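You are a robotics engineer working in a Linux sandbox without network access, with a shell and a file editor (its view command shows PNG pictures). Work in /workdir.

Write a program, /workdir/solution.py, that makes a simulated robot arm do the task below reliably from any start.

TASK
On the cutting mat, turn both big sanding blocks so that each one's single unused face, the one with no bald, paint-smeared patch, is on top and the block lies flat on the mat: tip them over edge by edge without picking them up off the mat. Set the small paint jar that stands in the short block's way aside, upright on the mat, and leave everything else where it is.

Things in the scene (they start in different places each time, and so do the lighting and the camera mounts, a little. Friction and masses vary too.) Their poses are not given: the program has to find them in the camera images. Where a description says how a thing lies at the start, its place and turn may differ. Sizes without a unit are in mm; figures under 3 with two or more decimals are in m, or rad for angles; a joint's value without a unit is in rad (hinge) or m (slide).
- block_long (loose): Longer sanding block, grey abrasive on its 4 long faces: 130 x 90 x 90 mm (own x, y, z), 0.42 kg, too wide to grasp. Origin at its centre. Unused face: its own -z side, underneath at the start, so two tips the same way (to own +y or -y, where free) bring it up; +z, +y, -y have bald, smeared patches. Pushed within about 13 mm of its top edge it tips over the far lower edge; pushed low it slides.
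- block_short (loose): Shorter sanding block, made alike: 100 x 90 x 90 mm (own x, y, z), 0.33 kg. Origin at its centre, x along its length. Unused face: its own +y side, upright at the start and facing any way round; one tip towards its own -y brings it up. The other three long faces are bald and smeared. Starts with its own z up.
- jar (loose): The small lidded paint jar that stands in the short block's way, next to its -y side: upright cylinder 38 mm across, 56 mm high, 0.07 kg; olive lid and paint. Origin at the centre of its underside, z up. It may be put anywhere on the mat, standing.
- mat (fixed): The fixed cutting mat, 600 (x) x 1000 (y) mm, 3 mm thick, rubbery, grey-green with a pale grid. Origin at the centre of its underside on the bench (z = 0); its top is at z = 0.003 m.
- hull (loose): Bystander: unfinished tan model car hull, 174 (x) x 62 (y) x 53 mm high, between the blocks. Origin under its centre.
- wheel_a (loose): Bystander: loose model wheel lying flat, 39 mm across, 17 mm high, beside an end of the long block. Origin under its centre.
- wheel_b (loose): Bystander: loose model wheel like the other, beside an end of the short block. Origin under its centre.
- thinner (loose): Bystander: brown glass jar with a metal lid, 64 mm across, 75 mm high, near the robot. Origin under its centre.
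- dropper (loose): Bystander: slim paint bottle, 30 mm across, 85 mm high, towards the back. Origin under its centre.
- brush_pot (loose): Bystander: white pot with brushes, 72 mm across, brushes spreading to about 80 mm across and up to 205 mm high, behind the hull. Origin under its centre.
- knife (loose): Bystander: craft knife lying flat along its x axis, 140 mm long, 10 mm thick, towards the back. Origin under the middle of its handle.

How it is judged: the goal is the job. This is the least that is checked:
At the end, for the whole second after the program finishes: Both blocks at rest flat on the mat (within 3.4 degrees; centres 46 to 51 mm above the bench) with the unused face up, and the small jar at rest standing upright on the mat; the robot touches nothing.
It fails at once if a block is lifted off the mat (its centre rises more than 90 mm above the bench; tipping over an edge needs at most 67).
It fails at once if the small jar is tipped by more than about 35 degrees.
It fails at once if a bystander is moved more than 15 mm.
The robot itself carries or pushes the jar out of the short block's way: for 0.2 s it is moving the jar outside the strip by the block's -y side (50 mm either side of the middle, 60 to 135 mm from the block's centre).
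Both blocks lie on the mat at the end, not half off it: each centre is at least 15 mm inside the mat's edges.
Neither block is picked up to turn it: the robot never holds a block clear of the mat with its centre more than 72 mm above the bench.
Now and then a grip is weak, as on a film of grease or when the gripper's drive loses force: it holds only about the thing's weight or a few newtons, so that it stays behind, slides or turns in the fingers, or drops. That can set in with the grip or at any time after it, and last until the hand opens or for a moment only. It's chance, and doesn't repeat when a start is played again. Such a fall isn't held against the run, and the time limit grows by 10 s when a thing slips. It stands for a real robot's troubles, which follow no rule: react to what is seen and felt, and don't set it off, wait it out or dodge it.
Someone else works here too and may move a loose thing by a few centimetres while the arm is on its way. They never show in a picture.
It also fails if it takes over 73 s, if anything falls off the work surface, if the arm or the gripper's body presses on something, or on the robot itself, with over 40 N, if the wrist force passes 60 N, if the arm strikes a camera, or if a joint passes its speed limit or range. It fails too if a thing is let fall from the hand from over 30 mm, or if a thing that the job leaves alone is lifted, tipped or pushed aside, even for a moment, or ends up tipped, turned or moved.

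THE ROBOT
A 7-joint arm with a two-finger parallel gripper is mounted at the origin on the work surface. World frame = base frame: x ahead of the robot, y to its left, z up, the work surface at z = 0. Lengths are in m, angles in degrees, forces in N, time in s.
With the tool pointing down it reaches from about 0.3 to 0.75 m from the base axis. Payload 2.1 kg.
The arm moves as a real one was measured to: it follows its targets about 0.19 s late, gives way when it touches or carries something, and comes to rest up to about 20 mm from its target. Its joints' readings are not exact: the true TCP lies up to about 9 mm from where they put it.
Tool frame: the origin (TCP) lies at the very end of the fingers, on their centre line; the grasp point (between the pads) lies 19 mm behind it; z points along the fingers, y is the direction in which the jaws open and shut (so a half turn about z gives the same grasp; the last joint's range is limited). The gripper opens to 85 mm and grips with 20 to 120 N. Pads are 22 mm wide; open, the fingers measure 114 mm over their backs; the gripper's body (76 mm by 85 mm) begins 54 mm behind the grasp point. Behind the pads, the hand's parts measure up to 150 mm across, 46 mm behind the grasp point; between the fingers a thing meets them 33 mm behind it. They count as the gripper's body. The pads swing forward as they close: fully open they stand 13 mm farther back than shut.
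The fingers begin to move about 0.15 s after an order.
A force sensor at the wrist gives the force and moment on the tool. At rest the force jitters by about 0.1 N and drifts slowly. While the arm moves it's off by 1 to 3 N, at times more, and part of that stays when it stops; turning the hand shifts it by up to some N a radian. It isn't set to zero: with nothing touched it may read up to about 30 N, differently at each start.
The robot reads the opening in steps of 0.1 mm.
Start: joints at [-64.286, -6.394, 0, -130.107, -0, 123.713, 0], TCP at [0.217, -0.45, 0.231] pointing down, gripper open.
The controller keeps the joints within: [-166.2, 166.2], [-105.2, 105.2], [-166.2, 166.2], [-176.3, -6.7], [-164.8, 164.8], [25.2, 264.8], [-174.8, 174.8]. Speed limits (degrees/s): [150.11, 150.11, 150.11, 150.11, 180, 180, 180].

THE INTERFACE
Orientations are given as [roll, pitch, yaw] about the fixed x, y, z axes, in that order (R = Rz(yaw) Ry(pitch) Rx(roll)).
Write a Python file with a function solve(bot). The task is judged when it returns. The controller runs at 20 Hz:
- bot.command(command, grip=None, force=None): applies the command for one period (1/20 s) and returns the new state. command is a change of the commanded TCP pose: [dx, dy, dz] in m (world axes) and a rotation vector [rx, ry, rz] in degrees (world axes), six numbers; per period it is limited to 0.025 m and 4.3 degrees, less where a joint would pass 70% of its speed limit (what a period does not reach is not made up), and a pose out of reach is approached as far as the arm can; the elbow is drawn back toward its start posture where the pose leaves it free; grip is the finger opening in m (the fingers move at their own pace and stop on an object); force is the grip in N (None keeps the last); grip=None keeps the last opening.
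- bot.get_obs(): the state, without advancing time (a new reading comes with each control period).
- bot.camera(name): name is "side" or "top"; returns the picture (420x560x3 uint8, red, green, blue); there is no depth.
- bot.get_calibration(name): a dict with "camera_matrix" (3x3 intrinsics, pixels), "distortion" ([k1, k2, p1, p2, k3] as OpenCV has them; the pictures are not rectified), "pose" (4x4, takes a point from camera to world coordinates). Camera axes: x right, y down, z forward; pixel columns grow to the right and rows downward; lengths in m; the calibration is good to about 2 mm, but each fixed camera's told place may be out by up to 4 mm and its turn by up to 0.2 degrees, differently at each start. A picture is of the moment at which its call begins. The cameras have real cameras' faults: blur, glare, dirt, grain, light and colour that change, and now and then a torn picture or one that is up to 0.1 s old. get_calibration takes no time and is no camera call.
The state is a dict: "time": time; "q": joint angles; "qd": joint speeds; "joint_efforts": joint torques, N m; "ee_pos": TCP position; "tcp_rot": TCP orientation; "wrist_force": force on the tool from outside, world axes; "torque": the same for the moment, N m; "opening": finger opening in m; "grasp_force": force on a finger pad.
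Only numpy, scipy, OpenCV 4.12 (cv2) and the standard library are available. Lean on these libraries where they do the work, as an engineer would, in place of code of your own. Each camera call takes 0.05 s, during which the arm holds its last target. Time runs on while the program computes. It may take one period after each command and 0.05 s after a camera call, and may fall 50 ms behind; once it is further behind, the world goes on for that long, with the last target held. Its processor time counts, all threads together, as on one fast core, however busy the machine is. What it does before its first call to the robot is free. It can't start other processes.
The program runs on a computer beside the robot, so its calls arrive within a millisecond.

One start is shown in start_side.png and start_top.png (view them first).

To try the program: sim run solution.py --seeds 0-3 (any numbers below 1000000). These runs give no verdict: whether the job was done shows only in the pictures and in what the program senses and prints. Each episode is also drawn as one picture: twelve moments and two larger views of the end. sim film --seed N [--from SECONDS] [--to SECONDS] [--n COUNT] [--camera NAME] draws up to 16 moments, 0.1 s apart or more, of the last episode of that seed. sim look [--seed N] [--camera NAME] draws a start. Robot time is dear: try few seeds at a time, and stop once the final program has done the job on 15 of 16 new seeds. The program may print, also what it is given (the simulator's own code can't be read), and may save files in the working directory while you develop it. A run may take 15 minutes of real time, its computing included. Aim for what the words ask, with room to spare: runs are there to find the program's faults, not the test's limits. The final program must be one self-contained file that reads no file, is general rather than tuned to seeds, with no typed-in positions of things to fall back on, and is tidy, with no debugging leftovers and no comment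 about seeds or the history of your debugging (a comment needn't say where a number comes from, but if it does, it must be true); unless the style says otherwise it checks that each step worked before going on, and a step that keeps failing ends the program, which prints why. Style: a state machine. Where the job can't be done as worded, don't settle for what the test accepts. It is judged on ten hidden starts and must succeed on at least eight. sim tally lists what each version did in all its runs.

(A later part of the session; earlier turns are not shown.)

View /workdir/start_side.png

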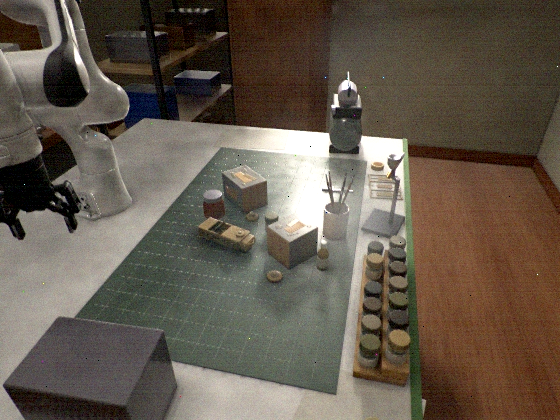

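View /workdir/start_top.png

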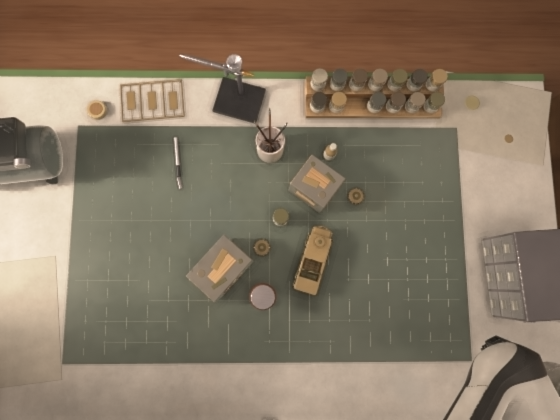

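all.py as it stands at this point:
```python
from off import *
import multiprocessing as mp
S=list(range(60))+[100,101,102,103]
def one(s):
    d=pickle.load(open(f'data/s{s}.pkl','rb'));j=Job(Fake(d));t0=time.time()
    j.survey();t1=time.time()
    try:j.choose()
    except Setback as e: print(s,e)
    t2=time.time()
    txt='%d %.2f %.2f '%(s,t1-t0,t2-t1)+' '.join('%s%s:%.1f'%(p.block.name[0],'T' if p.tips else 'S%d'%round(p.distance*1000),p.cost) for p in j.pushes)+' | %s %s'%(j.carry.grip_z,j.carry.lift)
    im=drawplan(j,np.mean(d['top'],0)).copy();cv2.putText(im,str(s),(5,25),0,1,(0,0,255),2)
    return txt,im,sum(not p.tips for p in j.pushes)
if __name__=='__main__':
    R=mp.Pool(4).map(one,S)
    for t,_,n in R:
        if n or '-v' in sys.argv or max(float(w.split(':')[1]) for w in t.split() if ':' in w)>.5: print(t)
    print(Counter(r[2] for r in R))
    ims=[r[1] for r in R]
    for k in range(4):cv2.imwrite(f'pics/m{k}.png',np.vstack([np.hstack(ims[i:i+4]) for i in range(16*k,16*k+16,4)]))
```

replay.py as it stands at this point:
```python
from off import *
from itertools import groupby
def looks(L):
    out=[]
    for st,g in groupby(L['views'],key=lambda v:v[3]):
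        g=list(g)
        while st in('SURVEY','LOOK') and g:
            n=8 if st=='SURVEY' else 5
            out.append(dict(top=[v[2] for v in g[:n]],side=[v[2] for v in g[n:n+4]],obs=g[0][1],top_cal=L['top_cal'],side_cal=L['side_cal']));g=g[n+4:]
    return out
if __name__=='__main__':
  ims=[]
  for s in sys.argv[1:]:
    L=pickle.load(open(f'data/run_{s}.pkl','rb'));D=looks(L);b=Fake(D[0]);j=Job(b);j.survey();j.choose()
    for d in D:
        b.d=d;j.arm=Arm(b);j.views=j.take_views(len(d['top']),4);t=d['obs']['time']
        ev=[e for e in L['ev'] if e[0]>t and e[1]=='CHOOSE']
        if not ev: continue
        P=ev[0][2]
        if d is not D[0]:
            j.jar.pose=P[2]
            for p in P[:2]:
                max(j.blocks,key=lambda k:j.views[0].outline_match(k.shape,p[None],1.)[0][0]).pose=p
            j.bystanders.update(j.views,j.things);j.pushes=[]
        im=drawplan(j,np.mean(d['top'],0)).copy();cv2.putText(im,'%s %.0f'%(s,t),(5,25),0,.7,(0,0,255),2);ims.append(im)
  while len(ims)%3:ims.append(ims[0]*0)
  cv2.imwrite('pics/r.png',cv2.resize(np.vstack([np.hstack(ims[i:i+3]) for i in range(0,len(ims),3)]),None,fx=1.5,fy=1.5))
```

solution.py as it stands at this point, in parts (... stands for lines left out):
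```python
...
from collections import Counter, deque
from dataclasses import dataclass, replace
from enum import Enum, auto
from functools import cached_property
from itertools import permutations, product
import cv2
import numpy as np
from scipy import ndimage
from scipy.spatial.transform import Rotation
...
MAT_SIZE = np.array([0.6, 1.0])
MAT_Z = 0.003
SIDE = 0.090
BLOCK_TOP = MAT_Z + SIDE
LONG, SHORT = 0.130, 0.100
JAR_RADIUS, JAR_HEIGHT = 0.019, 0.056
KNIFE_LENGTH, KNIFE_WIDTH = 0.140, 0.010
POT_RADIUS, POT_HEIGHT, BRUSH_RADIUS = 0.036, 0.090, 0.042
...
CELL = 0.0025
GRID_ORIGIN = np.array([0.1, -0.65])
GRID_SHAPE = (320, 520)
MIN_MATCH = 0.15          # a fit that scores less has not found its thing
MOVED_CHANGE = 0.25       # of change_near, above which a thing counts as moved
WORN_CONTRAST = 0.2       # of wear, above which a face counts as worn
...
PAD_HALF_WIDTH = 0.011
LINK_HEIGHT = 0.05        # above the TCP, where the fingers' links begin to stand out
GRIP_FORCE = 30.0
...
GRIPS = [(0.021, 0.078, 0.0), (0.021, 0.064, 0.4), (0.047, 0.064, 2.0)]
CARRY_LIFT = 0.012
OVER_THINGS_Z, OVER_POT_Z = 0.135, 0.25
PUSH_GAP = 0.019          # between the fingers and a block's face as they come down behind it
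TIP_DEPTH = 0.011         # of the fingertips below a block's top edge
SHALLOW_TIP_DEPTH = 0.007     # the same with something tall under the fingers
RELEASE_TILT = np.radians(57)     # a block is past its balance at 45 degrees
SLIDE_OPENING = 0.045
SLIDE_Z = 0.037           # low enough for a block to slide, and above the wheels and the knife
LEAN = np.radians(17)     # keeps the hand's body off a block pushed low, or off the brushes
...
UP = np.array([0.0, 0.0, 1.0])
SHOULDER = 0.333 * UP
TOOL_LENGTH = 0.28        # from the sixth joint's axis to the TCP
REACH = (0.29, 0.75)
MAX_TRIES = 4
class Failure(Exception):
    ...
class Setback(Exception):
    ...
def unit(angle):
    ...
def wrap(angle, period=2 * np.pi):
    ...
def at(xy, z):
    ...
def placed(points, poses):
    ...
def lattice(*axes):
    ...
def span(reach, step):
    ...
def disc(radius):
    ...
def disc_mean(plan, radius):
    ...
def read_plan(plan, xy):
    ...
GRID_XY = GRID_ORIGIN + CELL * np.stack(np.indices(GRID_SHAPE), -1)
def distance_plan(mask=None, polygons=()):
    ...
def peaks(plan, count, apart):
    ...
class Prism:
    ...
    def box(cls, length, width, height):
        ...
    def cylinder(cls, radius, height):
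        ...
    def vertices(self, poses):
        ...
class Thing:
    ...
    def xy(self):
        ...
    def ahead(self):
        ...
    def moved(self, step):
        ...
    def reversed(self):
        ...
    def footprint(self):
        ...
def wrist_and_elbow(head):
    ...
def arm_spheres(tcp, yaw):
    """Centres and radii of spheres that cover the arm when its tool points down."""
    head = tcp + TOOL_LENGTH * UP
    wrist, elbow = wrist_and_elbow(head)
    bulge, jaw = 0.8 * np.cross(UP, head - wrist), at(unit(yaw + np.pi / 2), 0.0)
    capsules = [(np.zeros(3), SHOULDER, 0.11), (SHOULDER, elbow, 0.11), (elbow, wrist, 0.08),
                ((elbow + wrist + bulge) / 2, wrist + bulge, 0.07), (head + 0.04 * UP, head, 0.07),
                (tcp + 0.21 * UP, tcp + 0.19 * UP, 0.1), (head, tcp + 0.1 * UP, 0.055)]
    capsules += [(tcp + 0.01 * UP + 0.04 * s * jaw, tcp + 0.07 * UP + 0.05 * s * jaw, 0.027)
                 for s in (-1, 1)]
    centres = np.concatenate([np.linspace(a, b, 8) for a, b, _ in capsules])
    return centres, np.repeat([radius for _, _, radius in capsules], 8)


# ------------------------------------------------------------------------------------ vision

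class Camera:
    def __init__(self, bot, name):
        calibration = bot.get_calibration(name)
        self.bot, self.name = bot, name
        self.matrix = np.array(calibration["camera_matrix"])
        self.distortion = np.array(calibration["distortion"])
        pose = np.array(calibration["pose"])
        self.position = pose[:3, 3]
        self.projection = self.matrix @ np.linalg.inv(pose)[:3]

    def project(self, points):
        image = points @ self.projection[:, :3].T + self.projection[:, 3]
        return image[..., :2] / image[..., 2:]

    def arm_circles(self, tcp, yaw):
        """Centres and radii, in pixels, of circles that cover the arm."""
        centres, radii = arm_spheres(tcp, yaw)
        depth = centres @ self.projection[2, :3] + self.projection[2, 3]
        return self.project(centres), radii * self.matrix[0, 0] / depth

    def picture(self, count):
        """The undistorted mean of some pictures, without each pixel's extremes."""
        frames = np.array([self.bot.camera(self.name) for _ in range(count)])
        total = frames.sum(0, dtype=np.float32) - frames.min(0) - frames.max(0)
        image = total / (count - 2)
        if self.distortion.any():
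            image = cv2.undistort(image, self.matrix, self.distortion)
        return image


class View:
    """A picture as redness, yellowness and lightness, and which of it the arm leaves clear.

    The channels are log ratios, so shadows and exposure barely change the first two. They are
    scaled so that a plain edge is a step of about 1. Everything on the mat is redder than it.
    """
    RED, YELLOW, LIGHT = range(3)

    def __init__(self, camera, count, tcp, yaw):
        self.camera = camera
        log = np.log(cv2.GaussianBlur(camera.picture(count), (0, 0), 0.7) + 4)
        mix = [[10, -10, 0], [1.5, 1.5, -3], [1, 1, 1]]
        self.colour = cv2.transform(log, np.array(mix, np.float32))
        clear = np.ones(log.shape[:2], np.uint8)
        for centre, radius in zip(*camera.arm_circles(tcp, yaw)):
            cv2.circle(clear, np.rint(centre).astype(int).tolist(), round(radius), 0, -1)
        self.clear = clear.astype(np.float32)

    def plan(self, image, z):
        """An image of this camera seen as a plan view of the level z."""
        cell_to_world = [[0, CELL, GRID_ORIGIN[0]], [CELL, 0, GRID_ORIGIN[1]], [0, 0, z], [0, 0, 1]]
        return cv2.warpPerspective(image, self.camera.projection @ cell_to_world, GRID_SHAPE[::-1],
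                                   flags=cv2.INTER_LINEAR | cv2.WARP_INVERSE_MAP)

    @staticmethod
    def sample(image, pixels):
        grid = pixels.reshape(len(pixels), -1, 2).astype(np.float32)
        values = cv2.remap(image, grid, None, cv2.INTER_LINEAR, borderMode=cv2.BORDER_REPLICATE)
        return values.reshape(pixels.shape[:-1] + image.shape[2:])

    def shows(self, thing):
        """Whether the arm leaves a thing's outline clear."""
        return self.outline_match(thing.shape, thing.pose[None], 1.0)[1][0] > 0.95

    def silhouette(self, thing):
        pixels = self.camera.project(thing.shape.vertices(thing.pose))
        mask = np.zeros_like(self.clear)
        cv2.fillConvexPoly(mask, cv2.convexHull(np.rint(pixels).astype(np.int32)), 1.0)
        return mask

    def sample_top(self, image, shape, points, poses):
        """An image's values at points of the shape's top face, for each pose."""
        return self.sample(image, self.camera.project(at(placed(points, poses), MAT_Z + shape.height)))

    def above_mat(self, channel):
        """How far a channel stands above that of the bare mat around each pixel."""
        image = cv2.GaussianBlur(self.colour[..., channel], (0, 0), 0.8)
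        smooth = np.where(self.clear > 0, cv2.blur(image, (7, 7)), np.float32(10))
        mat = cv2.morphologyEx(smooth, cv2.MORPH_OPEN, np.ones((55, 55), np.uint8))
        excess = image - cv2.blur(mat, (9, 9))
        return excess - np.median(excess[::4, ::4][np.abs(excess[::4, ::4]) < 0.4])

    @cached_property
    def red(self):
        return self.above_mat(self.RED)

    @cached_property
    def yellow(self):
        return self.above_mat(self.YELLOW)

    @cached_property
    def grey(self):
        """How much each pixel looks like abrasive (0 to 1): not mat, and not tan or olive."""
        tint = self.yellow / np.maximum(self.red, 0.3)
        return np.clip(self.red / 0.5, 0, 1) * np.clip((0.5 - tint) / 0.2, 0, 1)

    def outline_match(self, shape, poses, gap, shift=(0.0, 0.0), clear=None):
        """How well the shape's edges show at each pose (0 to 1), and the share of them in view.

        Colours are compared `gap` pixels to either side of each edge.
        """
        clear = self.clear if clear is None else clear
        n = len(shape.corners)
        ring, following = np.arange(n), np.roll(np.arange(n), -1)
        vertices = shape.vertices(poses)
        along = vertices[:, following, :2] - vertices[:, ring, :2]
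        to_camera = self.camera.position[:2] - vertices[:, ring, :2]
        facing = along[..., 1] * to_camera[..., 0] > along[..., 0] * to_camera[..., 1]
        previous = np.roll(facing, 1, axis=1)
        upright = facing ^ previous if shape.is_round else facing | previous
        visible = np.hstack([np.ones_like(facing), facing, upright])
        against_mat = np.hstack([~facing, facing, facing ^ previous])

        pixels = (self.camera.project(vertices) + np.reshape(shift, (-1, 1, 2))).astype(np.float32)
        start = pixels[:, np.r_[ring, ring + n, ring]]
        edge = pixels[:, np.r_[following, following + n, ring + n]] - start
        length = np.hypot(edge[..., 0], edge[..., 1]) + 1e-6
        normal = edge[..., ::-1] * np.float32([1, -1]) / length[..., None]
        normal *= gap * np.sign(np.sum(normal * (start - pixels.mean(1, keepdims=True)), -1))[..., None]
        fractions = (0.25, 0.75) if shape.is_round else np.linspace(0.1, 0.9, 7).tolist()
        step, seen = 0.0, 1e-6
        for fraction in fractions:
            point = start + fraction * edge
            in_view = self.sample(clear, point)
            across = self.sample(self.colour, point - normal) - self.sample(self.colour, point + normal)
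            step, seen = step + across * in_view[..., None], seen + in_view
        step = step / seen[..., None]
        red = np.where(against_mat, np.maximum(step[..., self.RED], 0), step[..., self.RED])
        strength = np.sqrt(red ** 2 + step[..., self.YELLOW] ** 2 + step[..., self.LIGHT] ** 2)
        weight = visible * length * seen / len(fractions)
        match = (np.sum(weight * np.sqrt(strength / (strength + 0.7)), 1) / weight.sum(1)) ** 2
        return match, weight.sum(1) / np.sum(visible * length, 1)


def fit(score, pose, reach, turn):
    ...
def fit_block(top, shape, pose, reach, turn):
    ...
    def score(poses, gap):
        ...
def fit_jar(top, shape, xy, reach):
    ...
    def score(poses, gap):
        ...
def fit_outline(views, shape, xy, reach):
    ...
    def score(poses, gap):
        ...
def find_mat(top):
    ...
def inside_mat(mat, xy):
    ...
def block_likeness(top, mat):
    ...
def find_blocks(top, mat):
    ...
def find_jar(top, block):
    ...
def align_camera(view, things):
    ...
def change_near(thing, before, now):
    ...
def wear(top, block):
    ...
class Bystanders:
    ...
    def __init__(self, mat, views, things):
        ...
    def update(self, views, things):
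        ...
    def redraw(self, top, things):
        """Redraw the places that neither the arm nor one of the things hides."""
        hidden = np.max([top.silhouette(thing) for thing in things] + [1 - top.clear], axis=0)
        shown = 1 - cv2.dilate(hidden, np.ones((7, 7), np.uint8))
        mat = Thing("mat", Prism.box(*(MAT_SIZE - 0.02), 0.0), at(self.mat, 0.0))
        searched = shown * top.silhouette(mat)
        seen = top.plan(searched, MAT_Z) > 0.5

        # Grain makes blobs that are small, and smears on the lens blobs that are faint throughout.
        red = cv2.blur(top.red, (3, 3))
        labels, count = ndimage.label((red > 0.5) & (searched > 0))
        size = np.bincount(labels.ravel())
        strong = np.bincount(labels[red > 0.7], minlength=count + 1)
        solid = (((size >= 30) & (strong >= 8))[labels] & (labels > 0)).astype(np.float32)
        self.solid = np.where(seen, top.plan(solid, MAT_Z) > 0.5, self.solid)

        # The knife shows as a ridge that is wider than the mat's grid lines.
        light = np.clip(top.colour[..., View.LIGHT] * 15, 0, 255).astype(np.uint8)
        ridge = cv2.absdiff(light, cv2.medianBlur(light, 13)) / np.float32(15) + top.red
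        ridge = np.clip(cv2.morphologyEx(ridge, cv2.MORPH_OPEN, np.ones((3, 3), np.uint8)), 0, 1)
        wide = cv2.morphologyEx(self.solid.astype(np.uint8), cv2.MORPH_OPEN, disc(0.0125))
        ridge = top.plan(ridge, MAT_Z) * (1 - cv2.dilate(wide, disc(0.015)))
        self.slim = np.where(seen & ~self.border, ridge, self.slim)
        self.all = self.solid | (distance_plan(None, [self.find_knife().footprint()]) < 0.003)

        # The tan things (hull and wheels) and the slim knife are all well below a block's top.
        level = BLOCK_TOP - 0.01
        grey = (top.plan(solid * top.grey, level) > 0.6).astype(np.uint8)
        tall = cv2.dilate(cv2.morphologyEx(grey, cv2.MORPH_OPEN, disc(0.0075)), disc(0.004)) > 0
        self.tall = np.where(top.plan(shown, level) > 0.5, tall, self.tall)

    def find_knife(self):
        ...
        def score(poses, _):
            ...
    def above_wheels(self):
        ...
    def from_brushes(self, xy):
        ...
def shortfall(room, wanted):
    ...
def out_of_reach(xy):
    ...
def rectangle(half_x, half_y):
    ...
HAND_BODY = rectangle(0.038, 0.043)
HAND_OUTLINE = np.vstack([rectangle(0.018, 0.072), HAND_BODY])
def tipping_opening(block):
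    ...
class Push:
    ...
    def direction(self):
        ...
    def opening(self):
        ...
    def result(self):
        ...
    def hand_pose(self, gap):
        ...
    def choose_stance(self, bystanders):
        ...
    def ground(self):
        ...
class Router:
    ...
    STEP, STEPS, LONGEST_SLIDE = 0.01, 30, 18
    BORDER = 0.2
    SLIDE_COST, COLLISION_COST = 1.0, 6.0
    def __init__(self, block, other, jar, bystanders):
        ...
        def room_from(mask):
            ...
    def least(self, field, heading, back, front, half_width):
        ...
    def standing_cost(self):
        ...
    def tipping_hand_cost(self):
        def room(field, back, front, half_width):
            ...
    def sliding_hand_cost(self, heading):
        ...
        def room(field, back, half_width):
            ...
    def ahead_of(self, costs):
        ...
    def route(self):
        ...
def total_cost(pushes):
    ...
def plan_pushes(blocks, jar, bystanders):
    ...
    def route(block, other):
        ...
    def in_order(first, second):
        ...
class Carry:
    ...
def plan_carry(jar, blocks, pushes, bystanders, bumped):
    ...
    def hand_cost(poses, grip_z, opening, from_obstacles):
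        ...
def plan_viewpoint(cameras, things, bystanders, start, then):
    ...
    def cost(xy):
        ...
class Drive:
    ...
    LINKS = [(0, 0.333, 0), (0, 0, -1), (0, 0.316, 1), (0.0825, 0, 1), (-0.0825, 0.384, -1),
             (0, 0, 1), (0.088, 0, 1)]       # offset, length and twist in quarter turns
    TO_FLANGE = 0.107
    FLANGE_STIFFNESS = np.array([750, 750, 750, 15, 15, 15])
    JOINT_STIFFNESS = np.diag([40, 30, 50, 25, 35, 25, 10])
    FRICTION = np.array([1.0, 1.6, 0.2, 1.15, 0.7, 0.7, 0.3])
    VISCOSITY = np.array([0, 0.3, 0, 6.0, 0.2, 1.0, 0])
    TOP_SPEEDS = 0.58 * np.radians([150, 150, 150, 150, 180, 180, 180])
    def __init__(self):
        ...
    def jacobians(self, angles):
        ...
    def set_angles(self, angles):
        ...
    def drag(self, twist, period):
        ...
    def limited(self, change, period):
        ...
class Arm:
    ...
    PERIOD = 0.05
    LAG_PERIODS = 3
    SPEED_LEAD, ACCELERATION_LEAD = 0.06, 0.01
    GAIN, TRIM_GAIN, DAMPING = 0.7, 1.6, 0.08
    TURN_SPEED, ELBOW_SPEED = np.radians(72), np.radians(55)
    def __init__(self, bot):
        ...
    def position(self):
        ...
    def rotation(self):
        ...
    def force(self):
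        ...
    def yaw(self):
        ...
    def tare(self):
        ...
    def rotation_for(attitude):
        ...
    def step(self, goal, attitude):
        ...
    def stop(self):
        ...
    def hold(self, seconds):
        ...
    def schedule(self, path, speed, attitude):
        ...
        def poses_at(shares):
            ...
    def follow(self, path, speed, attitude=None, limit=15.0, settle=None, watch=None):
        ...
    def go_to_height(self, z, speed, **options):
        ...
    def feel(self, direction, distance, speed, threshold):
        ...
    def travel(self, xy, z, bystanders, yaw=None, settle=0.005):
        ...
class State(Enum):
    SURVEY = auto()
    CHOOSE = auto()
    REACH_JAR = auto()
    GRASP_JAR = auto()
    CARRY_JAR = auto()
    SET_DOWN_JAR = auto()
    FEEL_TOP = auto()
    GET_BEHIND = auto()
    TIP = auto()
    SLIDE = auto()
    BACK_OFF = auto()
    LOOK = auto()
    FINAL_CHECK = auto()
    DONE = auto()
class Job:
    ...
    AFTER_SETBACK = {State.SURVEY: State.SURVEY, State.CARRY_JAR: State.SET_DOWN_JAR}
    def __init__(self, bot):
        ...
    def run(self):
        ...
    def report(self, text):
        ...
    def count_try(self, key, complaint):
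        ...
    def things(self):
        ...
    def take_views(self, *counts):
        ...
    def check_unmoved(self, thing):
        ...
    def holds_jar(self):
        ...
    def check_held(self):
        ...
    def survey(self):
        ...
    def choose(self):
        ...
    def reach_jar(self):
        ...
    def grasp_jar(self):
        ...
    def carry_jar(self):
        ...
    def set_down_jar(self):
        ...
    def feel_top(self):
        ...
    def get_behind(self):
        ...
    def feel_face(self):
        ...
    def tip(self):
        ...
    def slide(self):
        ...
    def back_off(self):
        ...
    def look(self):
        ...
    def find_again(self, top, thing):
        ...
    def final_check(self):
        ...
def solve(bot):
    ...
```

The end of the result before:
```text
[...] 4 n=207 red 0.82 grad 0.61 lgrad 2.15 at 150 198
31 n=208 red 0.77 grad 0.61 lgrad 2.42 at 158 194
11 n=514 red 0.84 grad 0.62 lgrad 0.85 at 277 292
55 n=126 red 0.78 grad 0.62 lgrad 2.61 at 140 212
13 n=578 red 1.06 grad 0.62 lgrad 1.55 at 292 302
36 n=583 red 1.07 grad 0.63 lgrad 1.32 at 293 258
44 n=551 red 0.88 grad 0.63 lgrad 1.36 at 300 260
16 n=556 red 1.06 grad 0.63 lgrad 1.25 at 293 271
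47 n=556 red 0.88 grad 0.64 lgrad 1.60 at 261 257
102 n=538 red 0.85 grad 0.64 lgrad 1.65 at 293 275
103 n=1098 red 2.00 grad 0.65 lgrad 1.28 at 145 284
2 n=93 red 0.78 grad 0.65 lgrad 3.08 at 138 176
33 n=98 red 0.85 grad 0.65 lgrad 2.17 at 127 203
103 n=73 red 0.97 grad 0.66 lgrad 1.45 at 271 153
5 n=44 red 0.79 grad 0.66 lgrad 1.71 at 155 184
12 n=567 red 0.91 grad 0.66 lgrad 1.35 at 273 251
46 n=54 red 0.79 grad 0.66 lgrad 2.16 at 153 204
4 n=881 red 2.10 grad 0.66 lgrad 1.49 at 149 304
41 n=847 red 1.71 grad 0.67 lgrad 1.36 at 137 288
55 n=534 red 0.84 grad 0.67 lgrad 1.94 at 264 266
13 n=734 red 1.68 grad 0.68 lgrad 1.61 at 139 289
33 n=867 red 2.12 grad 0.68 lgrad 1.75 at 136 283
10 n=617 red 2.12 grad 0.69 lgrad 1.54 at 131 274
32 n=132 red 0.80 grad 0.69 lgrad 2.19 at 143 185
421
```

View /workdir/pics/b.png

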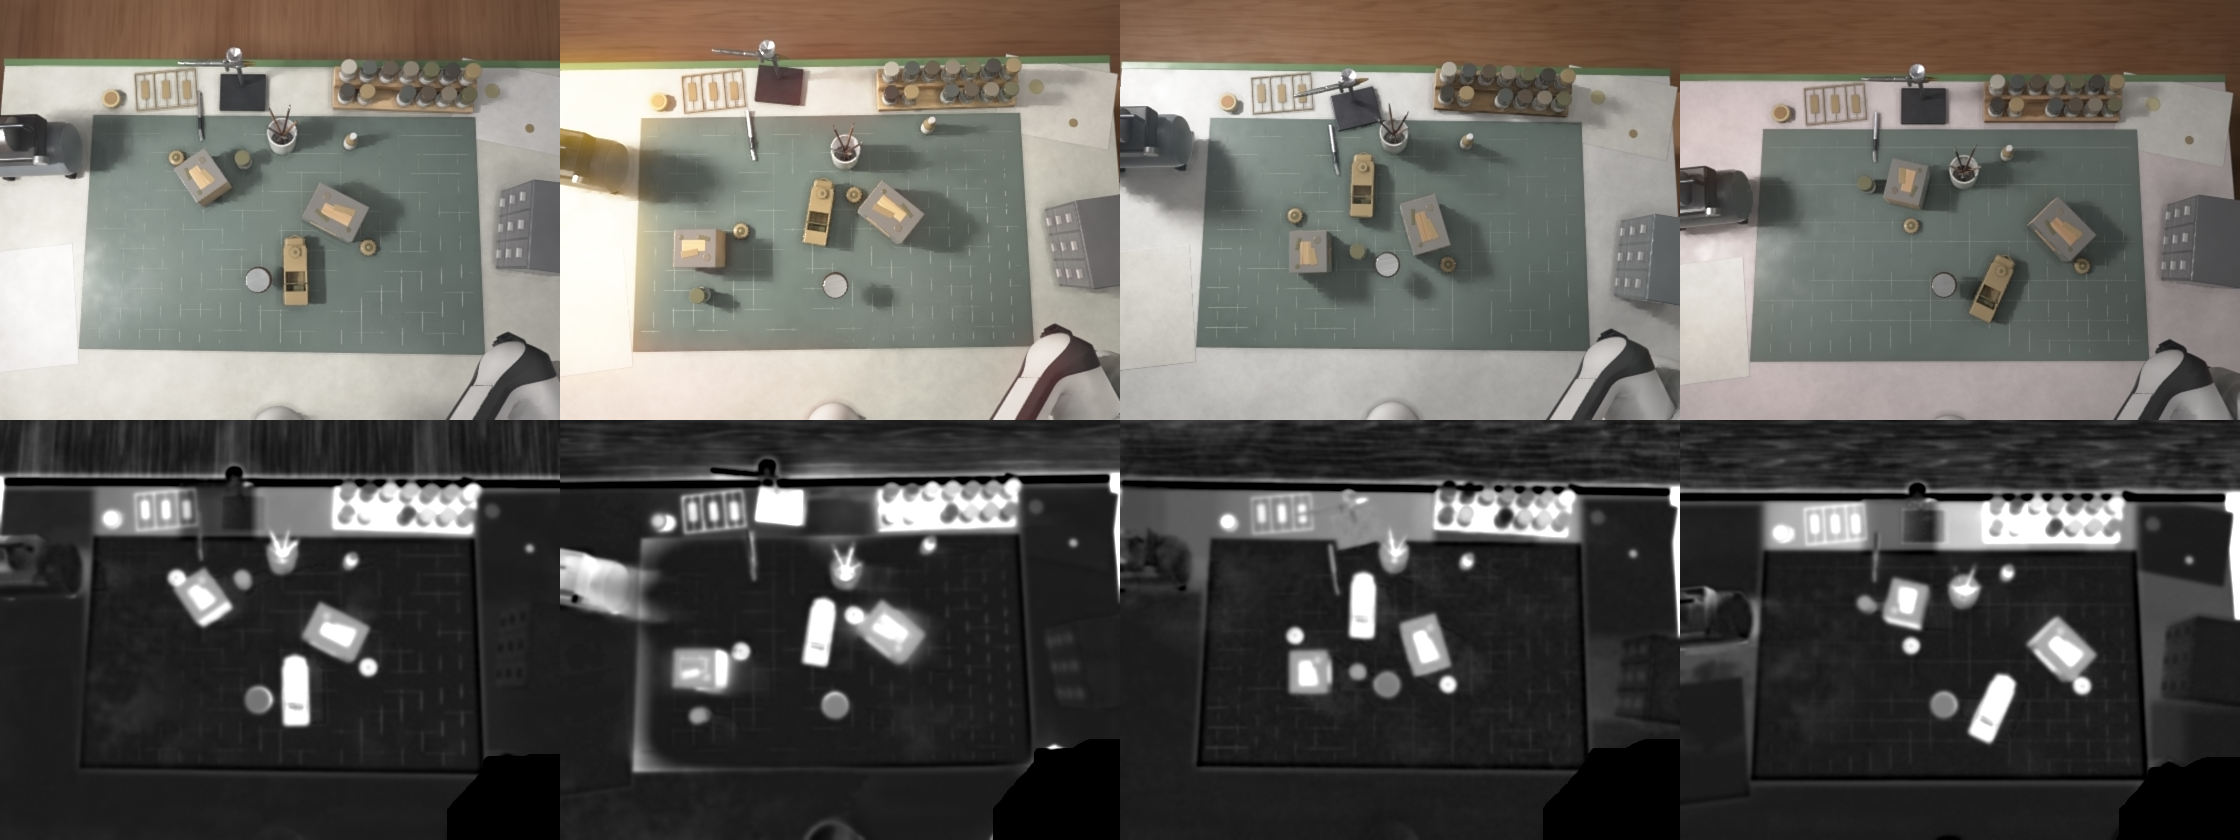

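```bash
cd /workdir && cp solution.py v2.py && python3 - <<'E'
exec(open('ed.py').read())
rep('''        red = cv2.blur(top.red, (3, 3))
        labels, count = ndimage.label((red > 0.5) & (searched > 0))
''','''        red = cv2.blur(top.red, (3, 3))
        labels, count = ndimage.label((red > 0.5) & (searched > 0) & ~top.bare)
''')
rep('''    def outline_match(self''','''    @cached_property
    def bare(self):
        """The mat with any glare on it: what can be reached from plain mat without crossing an edge."""
        def slope(image):
            return cv2.morphologyEx(image, cv2.MORPH_GRADIENT, np.ones((3, 3), np.uint8))
        smooth = slope(self.red) + 0.25 * slope(self.colour[..., self.LIGHT]) < 0.3
        smooth = cv2.morphologyEx(smooth.astype(np.uint8), cv2.MORPH_OPEN, np.ones((3, 3), np.uint8))
        labels, count = ndimage.label(smooth)
        return (np.bincount(labels[self.red < 0.25], minlength=count + 1) > 0)[labels] & (smooth > 0)

    def outline_match(self''')
rep('''        ridge = top.plan(ridge, MAT_Z) * (1 - cv2.dilate(wide, disc(0.015)))
''','''        wide |= top.plan(hidden, MAT_Z) > 0.5
        ridge = top.plan(ridge, MAT_Z) * (1 - cv2.dilate(wide, disc(0.015)))
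''')
save()
E
python3 all.py
```

View /workdir/pics/m3.png

```text
5 1.16 0.55 sS20:1.1 sT:0.0 lT:0.0 lT:0.0 | 0.021 0.012
10 1.22 0.64 sT:0.0 lS70:1.6 lT:0.2 lS90:1.7 lT:0.2 | 0.021 0.012
18 1.27 0.65 sT:0.4 lS60:1.1 lT:0.1 lT:0.0 | 0.021 0.012
19 1.33 0.76 sS20:2.7 sT:2.1 lT:0.0 lT:0.0 | 0.021 0.012
20 1.17 0.70 sT:0.5 lS60:1.1 lT:0.1 lS90:1.2 lT:0.1 | 0.021 0.012
21 1.25 0.68 sT:0.0 lS30:1.1 lT:0.0 lT:0.0 | 0.021 0.012
24 1.19 0.58 sT:0.0 lT:0.0 lT:1.0 | 0.021 0.012
32 1.42 0.67 sT:0.0 lT:0.0 lS110:1.2 lT:0.0 | 0.021 0.012
38 1.28 0.65 sT:0.0 lT:0.0 lT:0.8 | 0.021 0.012
40 1.19 0.75 sT:0.0 lT:0.5 lT:1.6 | 0.021 0.025
43 1.15 0.48 sT:0.0 lT:0.0 lS40:1.1 lT:0.0 | 0.021 0.012
49 1.32 0.60 sT:0.0 lS40:1.1 lT:0.0 lT:0.0 | 0.021 0.012
51 1.34 0.68 sT:1.0 lT:0.0 lT:0.0 | 0.021 0.012
57 1.31 0.59 sT:0.0 lS30:1.1 lT:0.0 lT:0.0 | 0.021 0.012
58 1.33 0.76 sT:1.0 lT:0.0 lT:0.0 | 0.021 0.012
101 1.35 0.75 sT:0.0 lS20:2.0 lS120:2.4 lT:0.6 lS90:1.3 lT:0.6 | 0.021 0.012
102 1.03 0.62 sT:0.0 lS50:1.1 lT:0.0 lT:0.0 | 0.021 0.012
103 1.23 0.53 sS90:1.8 sT:0.0 lT:0.0 lT:0.3 | 0.021 0.012
Counter({0: 51, 1: 10, 2: 2, 3: 1})
```

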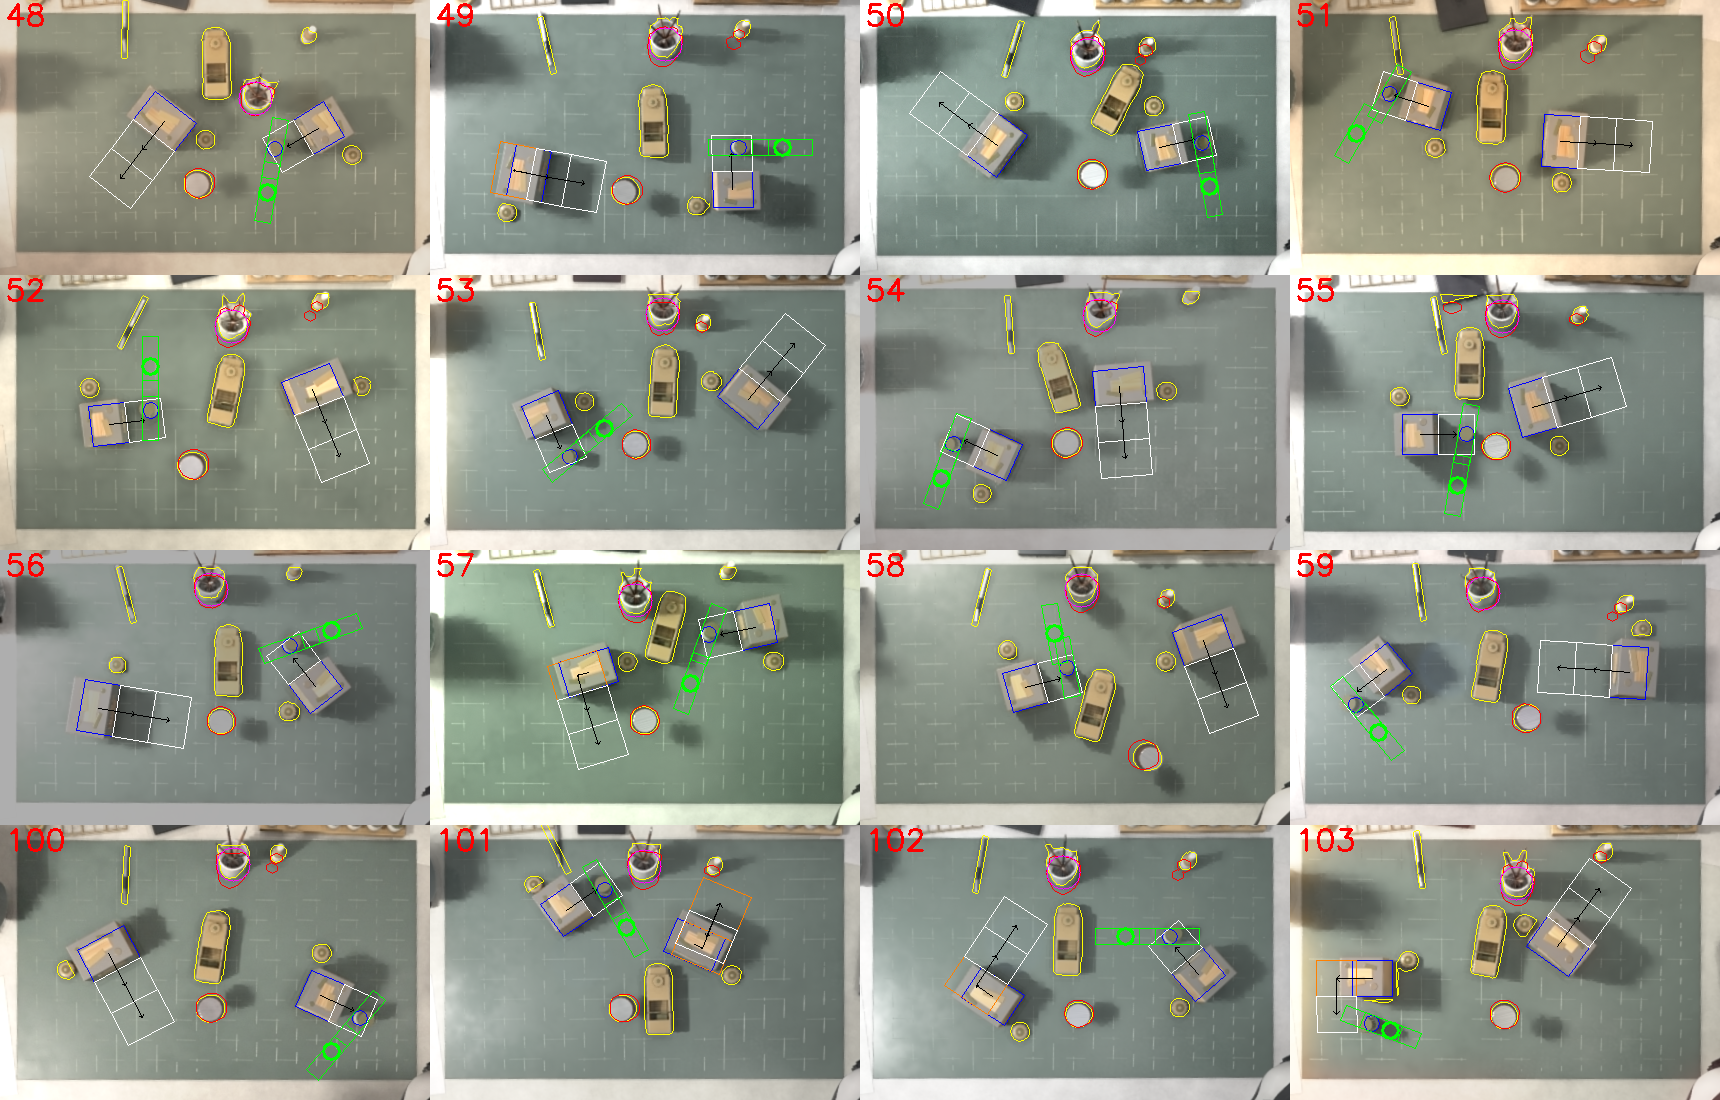

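```bash
cd /workdir && cat data/out_102.txt data/out_100.txt data/out_103.txt data/out_40.txt
```

```text
seed 102: ran (52.18 s, 1.43 s of it while the program computed)
  peaks (forces smoothed over 0.04 s; joint_speed as a share of its limit): {'wrist_N': 10.13, 'joint_speed': 0.55}
  printed:
             plan_pushes sT:0.0 lS50:1.1 lT:0.0 lT:0.0
             change_near jar 0.07
             feel down z=19.4 open 37.4
             moved jar ahead 8 side -1 turn 0.0 [ 0.555 -0.119  0.   ]
             plan_pushes sT:0.0 lT:0.0 lS50:1.1 lT:0.0
             feel down z=91.8 open 48.0
             change_near short block 0.12
             feel ahead err=-14.0 open 48.0
     22.0 s  the short block went over
             moved short block ahead 93 side 0 turn 0.0 [ 0.534 -0.25  -0.864]
             plan_pushes lS50:1.1 lT:0.0 lT:0.0
             change_near long block 0.03
             feel ahead err=-2.7 open 45.0
     32.0 s  the long block slid 49 mm
             moved long block ahead -1 side -49 turn -0.7 [0.435 0.245 4.113]
             plan_pushes lT:0.0 lT:0.0
             feel down z=85.6 open 72.0
             change_near long block 0.05
             feel ahead err=5.4 open 72.0
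     42.7 s  the long block went over
             moved long block ahead 95 side 1 turn 0.0 [0.513 0.191 4.113]
             plan_pushes lT:0.3
             change_near long block 0.07
             feel ahead err=4.1 open 72.0
     50.7 s  the long block went over
             moved long block ahead 92 side -0 turn -1.3 [0.588 0.137 4.09 ]
             plan_pushes 
             wear long block 0.03
             wear short block 0.00
     50.8 s  both unused faces are up and the jar stands aside
    survey@0.0 reach_j@1.1 grasp_j@5.2 carry_j@6.4 set_dow@8.3 back_of@9.0 look@10.5 feel_to@12.4 get_beh@15.5 tip@17.4 back_of@19.8 look@20.1 get_beh@22.2 slide@27.4 back_of@29.3 look@30.6 feel_to@32.2 get_beh@35.6 tip@37.5 back_of@40.6 look@41.0 get_beh@42.8 tip@45.6 back_of@48.6 look@49.0 final_c@50.8
seed 102 drawn, picture: /workdir/pics/film_78_102.png
1 run
seed 100: ran (41.36 s, 1.16 s of it while the program computed)
  peaks (forces smoothed over 0.04 s; joint_speed as a share of its limit): {'wrist_N': 16.42, 'joint_speed': 0.53}
  printed:
             plan_pushes sT:0.0 lT:0.0 lT:0.0
             change_near jar 0.17
             feel down z=18.9 open 37.4
             plan_pushes sT:0.0 lT:0.0 lT:0.0
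             feel down z=91.0 open 48.0
             change_near short block 0.08
             feel ahead err=0.1 open 48.0
     21.8 s  the short block went over
             moved short block ahead 89 side 1 turn 0.0 [ 0.371 -0.344  2.712]
             plan_pushes lT:0.0 lT:0.0
             feel down z=85.7 open 72.0
             change_near long block 0.06
             feel ahead err=-6.4 open 72.0
     32.4 s  the long block went over
             moved long block ahead 93 side 1 turn -0.7 [0.431 0.221 2.05 ]
             plan_pushes lT:0.0
             change_near long block 0.06
             feel ahead err=-6.0 open 72.0
     39.9 s  the long block went over
             moved long block ahead 87 side 0 turn -1.3 [0.353 0.183 2.027]
             plan_pushes 
             wear long block 0.02
             wear short block 0.02
     40.0 s  both unused faces are up and the jar stands aside
    survey@0.0 reach_j@1.0 grasp_j@4.8 carry_j@6.0 set_dow@7.8 back_of@8.6 look@10.1 feel_to@11.6 get_beh@14.6 tip@16.6 back_of@19.4 look@19.8 feel_to@21.9 get_beh@25.8 tip@27.8 back_of@30.4 look@30.8 get_beh@32.5 tip@35.3 back_of@38.0 look@38.4 final_c@40.0
seed 100 drawn, picture: /workdir/pics/film_76_100.png
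1 run
seed 103: ran (66.64 s, 1.74 s of it while the program computed)
  peaks (forces smoothed over 0.04 s; joint_speed as a share of its limit): {'wrist_N': 9.66, 'joint_speed': 0.64}
  printed:
             plan_pushes sS100:1.5 sT:0.3 lT:0.0 lT:0.3
             change_near jar 0.07
             feel down z=19.8 open 37.4
             moved jar ahead 8 side -8 turn 0.0 [0.289 0.419 0.   ]
             plan_pushes sS100:1.5 sT:0.3 lT:0.0 lT:0.3
             change_near short block 0.03
             feel ahead err=4.7 open 45.0
     26.4 s  the short block slid 99 mm
             moved short block ahead -99 side 3 turn -1.3 [0.552 0.332 1.559]
             plan_pushes sT:0.8 lT:0.0 lT:0.3
             feel down z=92.7 open 48.0
             change_near short block 0.03
             feel ahead err=-4.7 open 48.0
     36.6 s  the short block went over
             moved short block ahead 92 side 1 turn 0.7 [0.46  0.332 1.571]
             plan_pushes lT:0.0 lT:0.3
             feel down z=86.3 open 72.0
             change_near long block 0.10
             feel ahead err=9.7 open 72.0
     47.3 s  the long block went over
             moved long block ahead 94 side 2 turn -3.5 [ 0.604 -0.194  4.029]
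             plan_pushes lS20:1.1 lT:0.0
             change_near long block 0.11
             feel ahead err=-6.7 open 45.0
     56.8 s  the long block slid 19 mm
             moved long block ahead -19 side 1 turn 0.0 [ 0.589 -0.183  4.029]
             plan_pushes lT:0.0
             change_near long block 0.08
             feel ahead err=8.0 open 72.0
     65.2 s  the long block went over
             moved long block ahead 89 side -2 turn -0.7 [ 0.658 -0.239  4.017]
             plan_pushes 
             wear long block 0.03
             wear short block 0.01
     65.3 s  both unused faces are up and the jar stands aside
    survey@0.0 reach_j@1.1 grasp_j@7.6 carry_j@8.8 set_dow@11.4 back_of@12.2 look@13.7 get_beh@15.3 slide@20.6 back_of@23.5 look@24.8 feel_to@26.6 get_beh@29.7 tip@31.6 back_of@34.4 look@34.7 feel_to@36.8 get_beh@40.0 tip@42.0 back_of@45.3 look@45.6 get_beh@47.4 slide@52.5 back_of@53.8 look@55.0 get_beh@56.9 tip@59.9 back_of@63.1 look@63.5 final_c@65.3
seed 103 drawn, picture: /workdir/pics/film_79_103.png
1 run
seed 40: ran (43.9 s, 1.8 s of it while the program computed)
  peaks (forces smoothed over 0.04 s; joint_speed as a share of its limit): {'wrist_N': 10.19, 'joint_speed': 0.37}
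  printed:
             plan_pushes sT:0.0 lT:0.3 lT:1.6
             change_near jar 0.08
             feel down z=20.1 open 37.4
             moved jar ahead 3 side -3 turn 0.0 [0.666 0.265 0.   ]
             plan_pushes sT:0.0 lS20:1.4 lS20:1.3 lT:0.9 lT:0.0
             feel down z=91.9 open 48.0
             change_near short block 0.07
             feel ahead err=9.1 open 48.0
     26.4 s  the short block went over
             moved short block ahead 89 side -3 turn -0.7 [0.667 0.085 4.582]
             plan_pushes lT:0.0 lT:3.2
             feel down z=85.9 open 72.0
             change_near long block 0.07
             feel ahead err=9.2 open 72.0
     37.1 s  the long block went over
             moved long block ahead 95 side -1 turn -1.4 [ 0.6   -0.143  4.319]
             plan_pushes lT:10.6
     37.2 s  CHOOSE: there is no room to turn the long block without disturbing something
             plan_pushes lT:10.6
     38.5 s  CHOOSE: there is no room to turn the long block without disturbing something
             plan_pushes lT:10.6
     39.8 s  CHOOSE: there is no room to turn the long block without disturbing something
             plan_pushes lT:10.7
     41.2 s  CHOOSE: there is no room to turn the long block without disturbing something
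             plan_pushes lT:10.6
     42.5 s  CHOOSE: there is no room to turn the long block without disturbing something
    Stopped: CHOOSE keeps failing: there is no room to turn the long block without disturbing something
    survey@0.0 reach_j@1.2 grasp_j@7.6 carry_j@8.8 set_dow@11.3 back_of@12.5 look@14.0 feel_to@15.7 get_beh@18.7 tip@20.6 back_of@23.9 look@24.2 feel_to@26.5 get_beh@29.7 tip@31.6 back_of@34.9 look@35.3 back_of@37.2 look@37.4 back_of@38.5 look@38.7 back_of@39.8 look@40.1 back_of@41.2 look@41.4
seed 40 drawn, picture: /workdir/pics/film_72_40.png
1 run
```

```bash
cd /workdir && python3 - <<'E'
exec(open('ed.py').read())
rep('''        labels, count = ndimage.label((red > 0.5) & (searched > 0) & ~top.bare)
''','''        marked = (red > 0.5) & (searched > 0) & ~top.bare
        labels, count = ndimage.label(ndimage.binary_opening(marked, iterations=2))
''')
rep('''        # Grain makes blobs that are small, and smears on the lens blobs that are faint throughout.''','''        # Grain and halos make blobs that are thin, and smears on the lens blobs that are faint.''')
rep('''        size = np.bincount(labels.ravel())
''','')
rep('''(((size >= 30) & (strong >= 8))[labels] & (labels > 0))''','''((strong >= 8)[labels] & (labels > 0))''')
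save()
E
python3 all.py; python3 replay.py 40 103
```

View /workdir/pics/r.png

```text
5 1.17 0.64 sS20:1.1 sT:0.0 lT:0.0 lT:0.0 | 0.021 0.012
10 1.08 0.68 sT:0.0 lS70:1.6 lT:0.2 lS90:1.7 lT:0.2 | 0.021 0.012
18 1.17 0.55 sT:0.4 lS60:1.1 lT:0.1 lT:0.0 | 0.021 0.012
19 1.31 0.77 sS20:2.7 sT:2.1 lT:0.0 lT:0.0 | 0.021 0.012
20 1.22 0.72 sT:0.5 lS60:1.1 lT:0.1 lS90:1.2 lT:0.1 | 0.021 0.012
21 1.30 0.68 sT:0.0 lS30:1.1 lT:0.0 lT:0.0 | 0.021 0.012
24 1.03 0.63 sT:0.0 lT:0.0 lT:1.0 | 0.021 0.012
32 1.39 0.71 sT:0.0 lT:0.0 lS110:1.2 lT:0.0 | 0.021 0.012
38 1.26 0.68 sT:0.0 lT:0.0 lT:0.8 | 0.021 0.012
40 1.26 0.83 sT:0.0 lT:0.5 lT:1.6 | 0.021 0.025
43 1.25 0.65 sT:0.0 lT:0.0 lS40:1.1 lT:0.0 | 0.021 0.012
49 0.93 0.59 sT:0.0 lS40:1.1 lT:0.0 lT:0.0 | 0.021 0.012
51 1.31 0.73 sT:1.0 lT:0.0 lT:0.0 | 0.021 0.012
57 1.19 0.53 sT:0.0 lS30:1.1 lT:0.0 lT:0.0 | 0.021 0.012
58 1.12 0.64 sT:1.0 lT:0.0 lT:0.0 | 0.021 0.012
101 1.23 0.71 sT:0.0 lS20:2.0 lS120:2.4 lT:0.6 lS90:1.3 lT:0.6 | 0.021 0.012
102 1.17 0.56 sT:0.0 lS50:1.1 lT:0.0 lT:0.0 | 0.021 0.012
Counter({0: 52, 1: 9, 2: 2, 3: 1})
```

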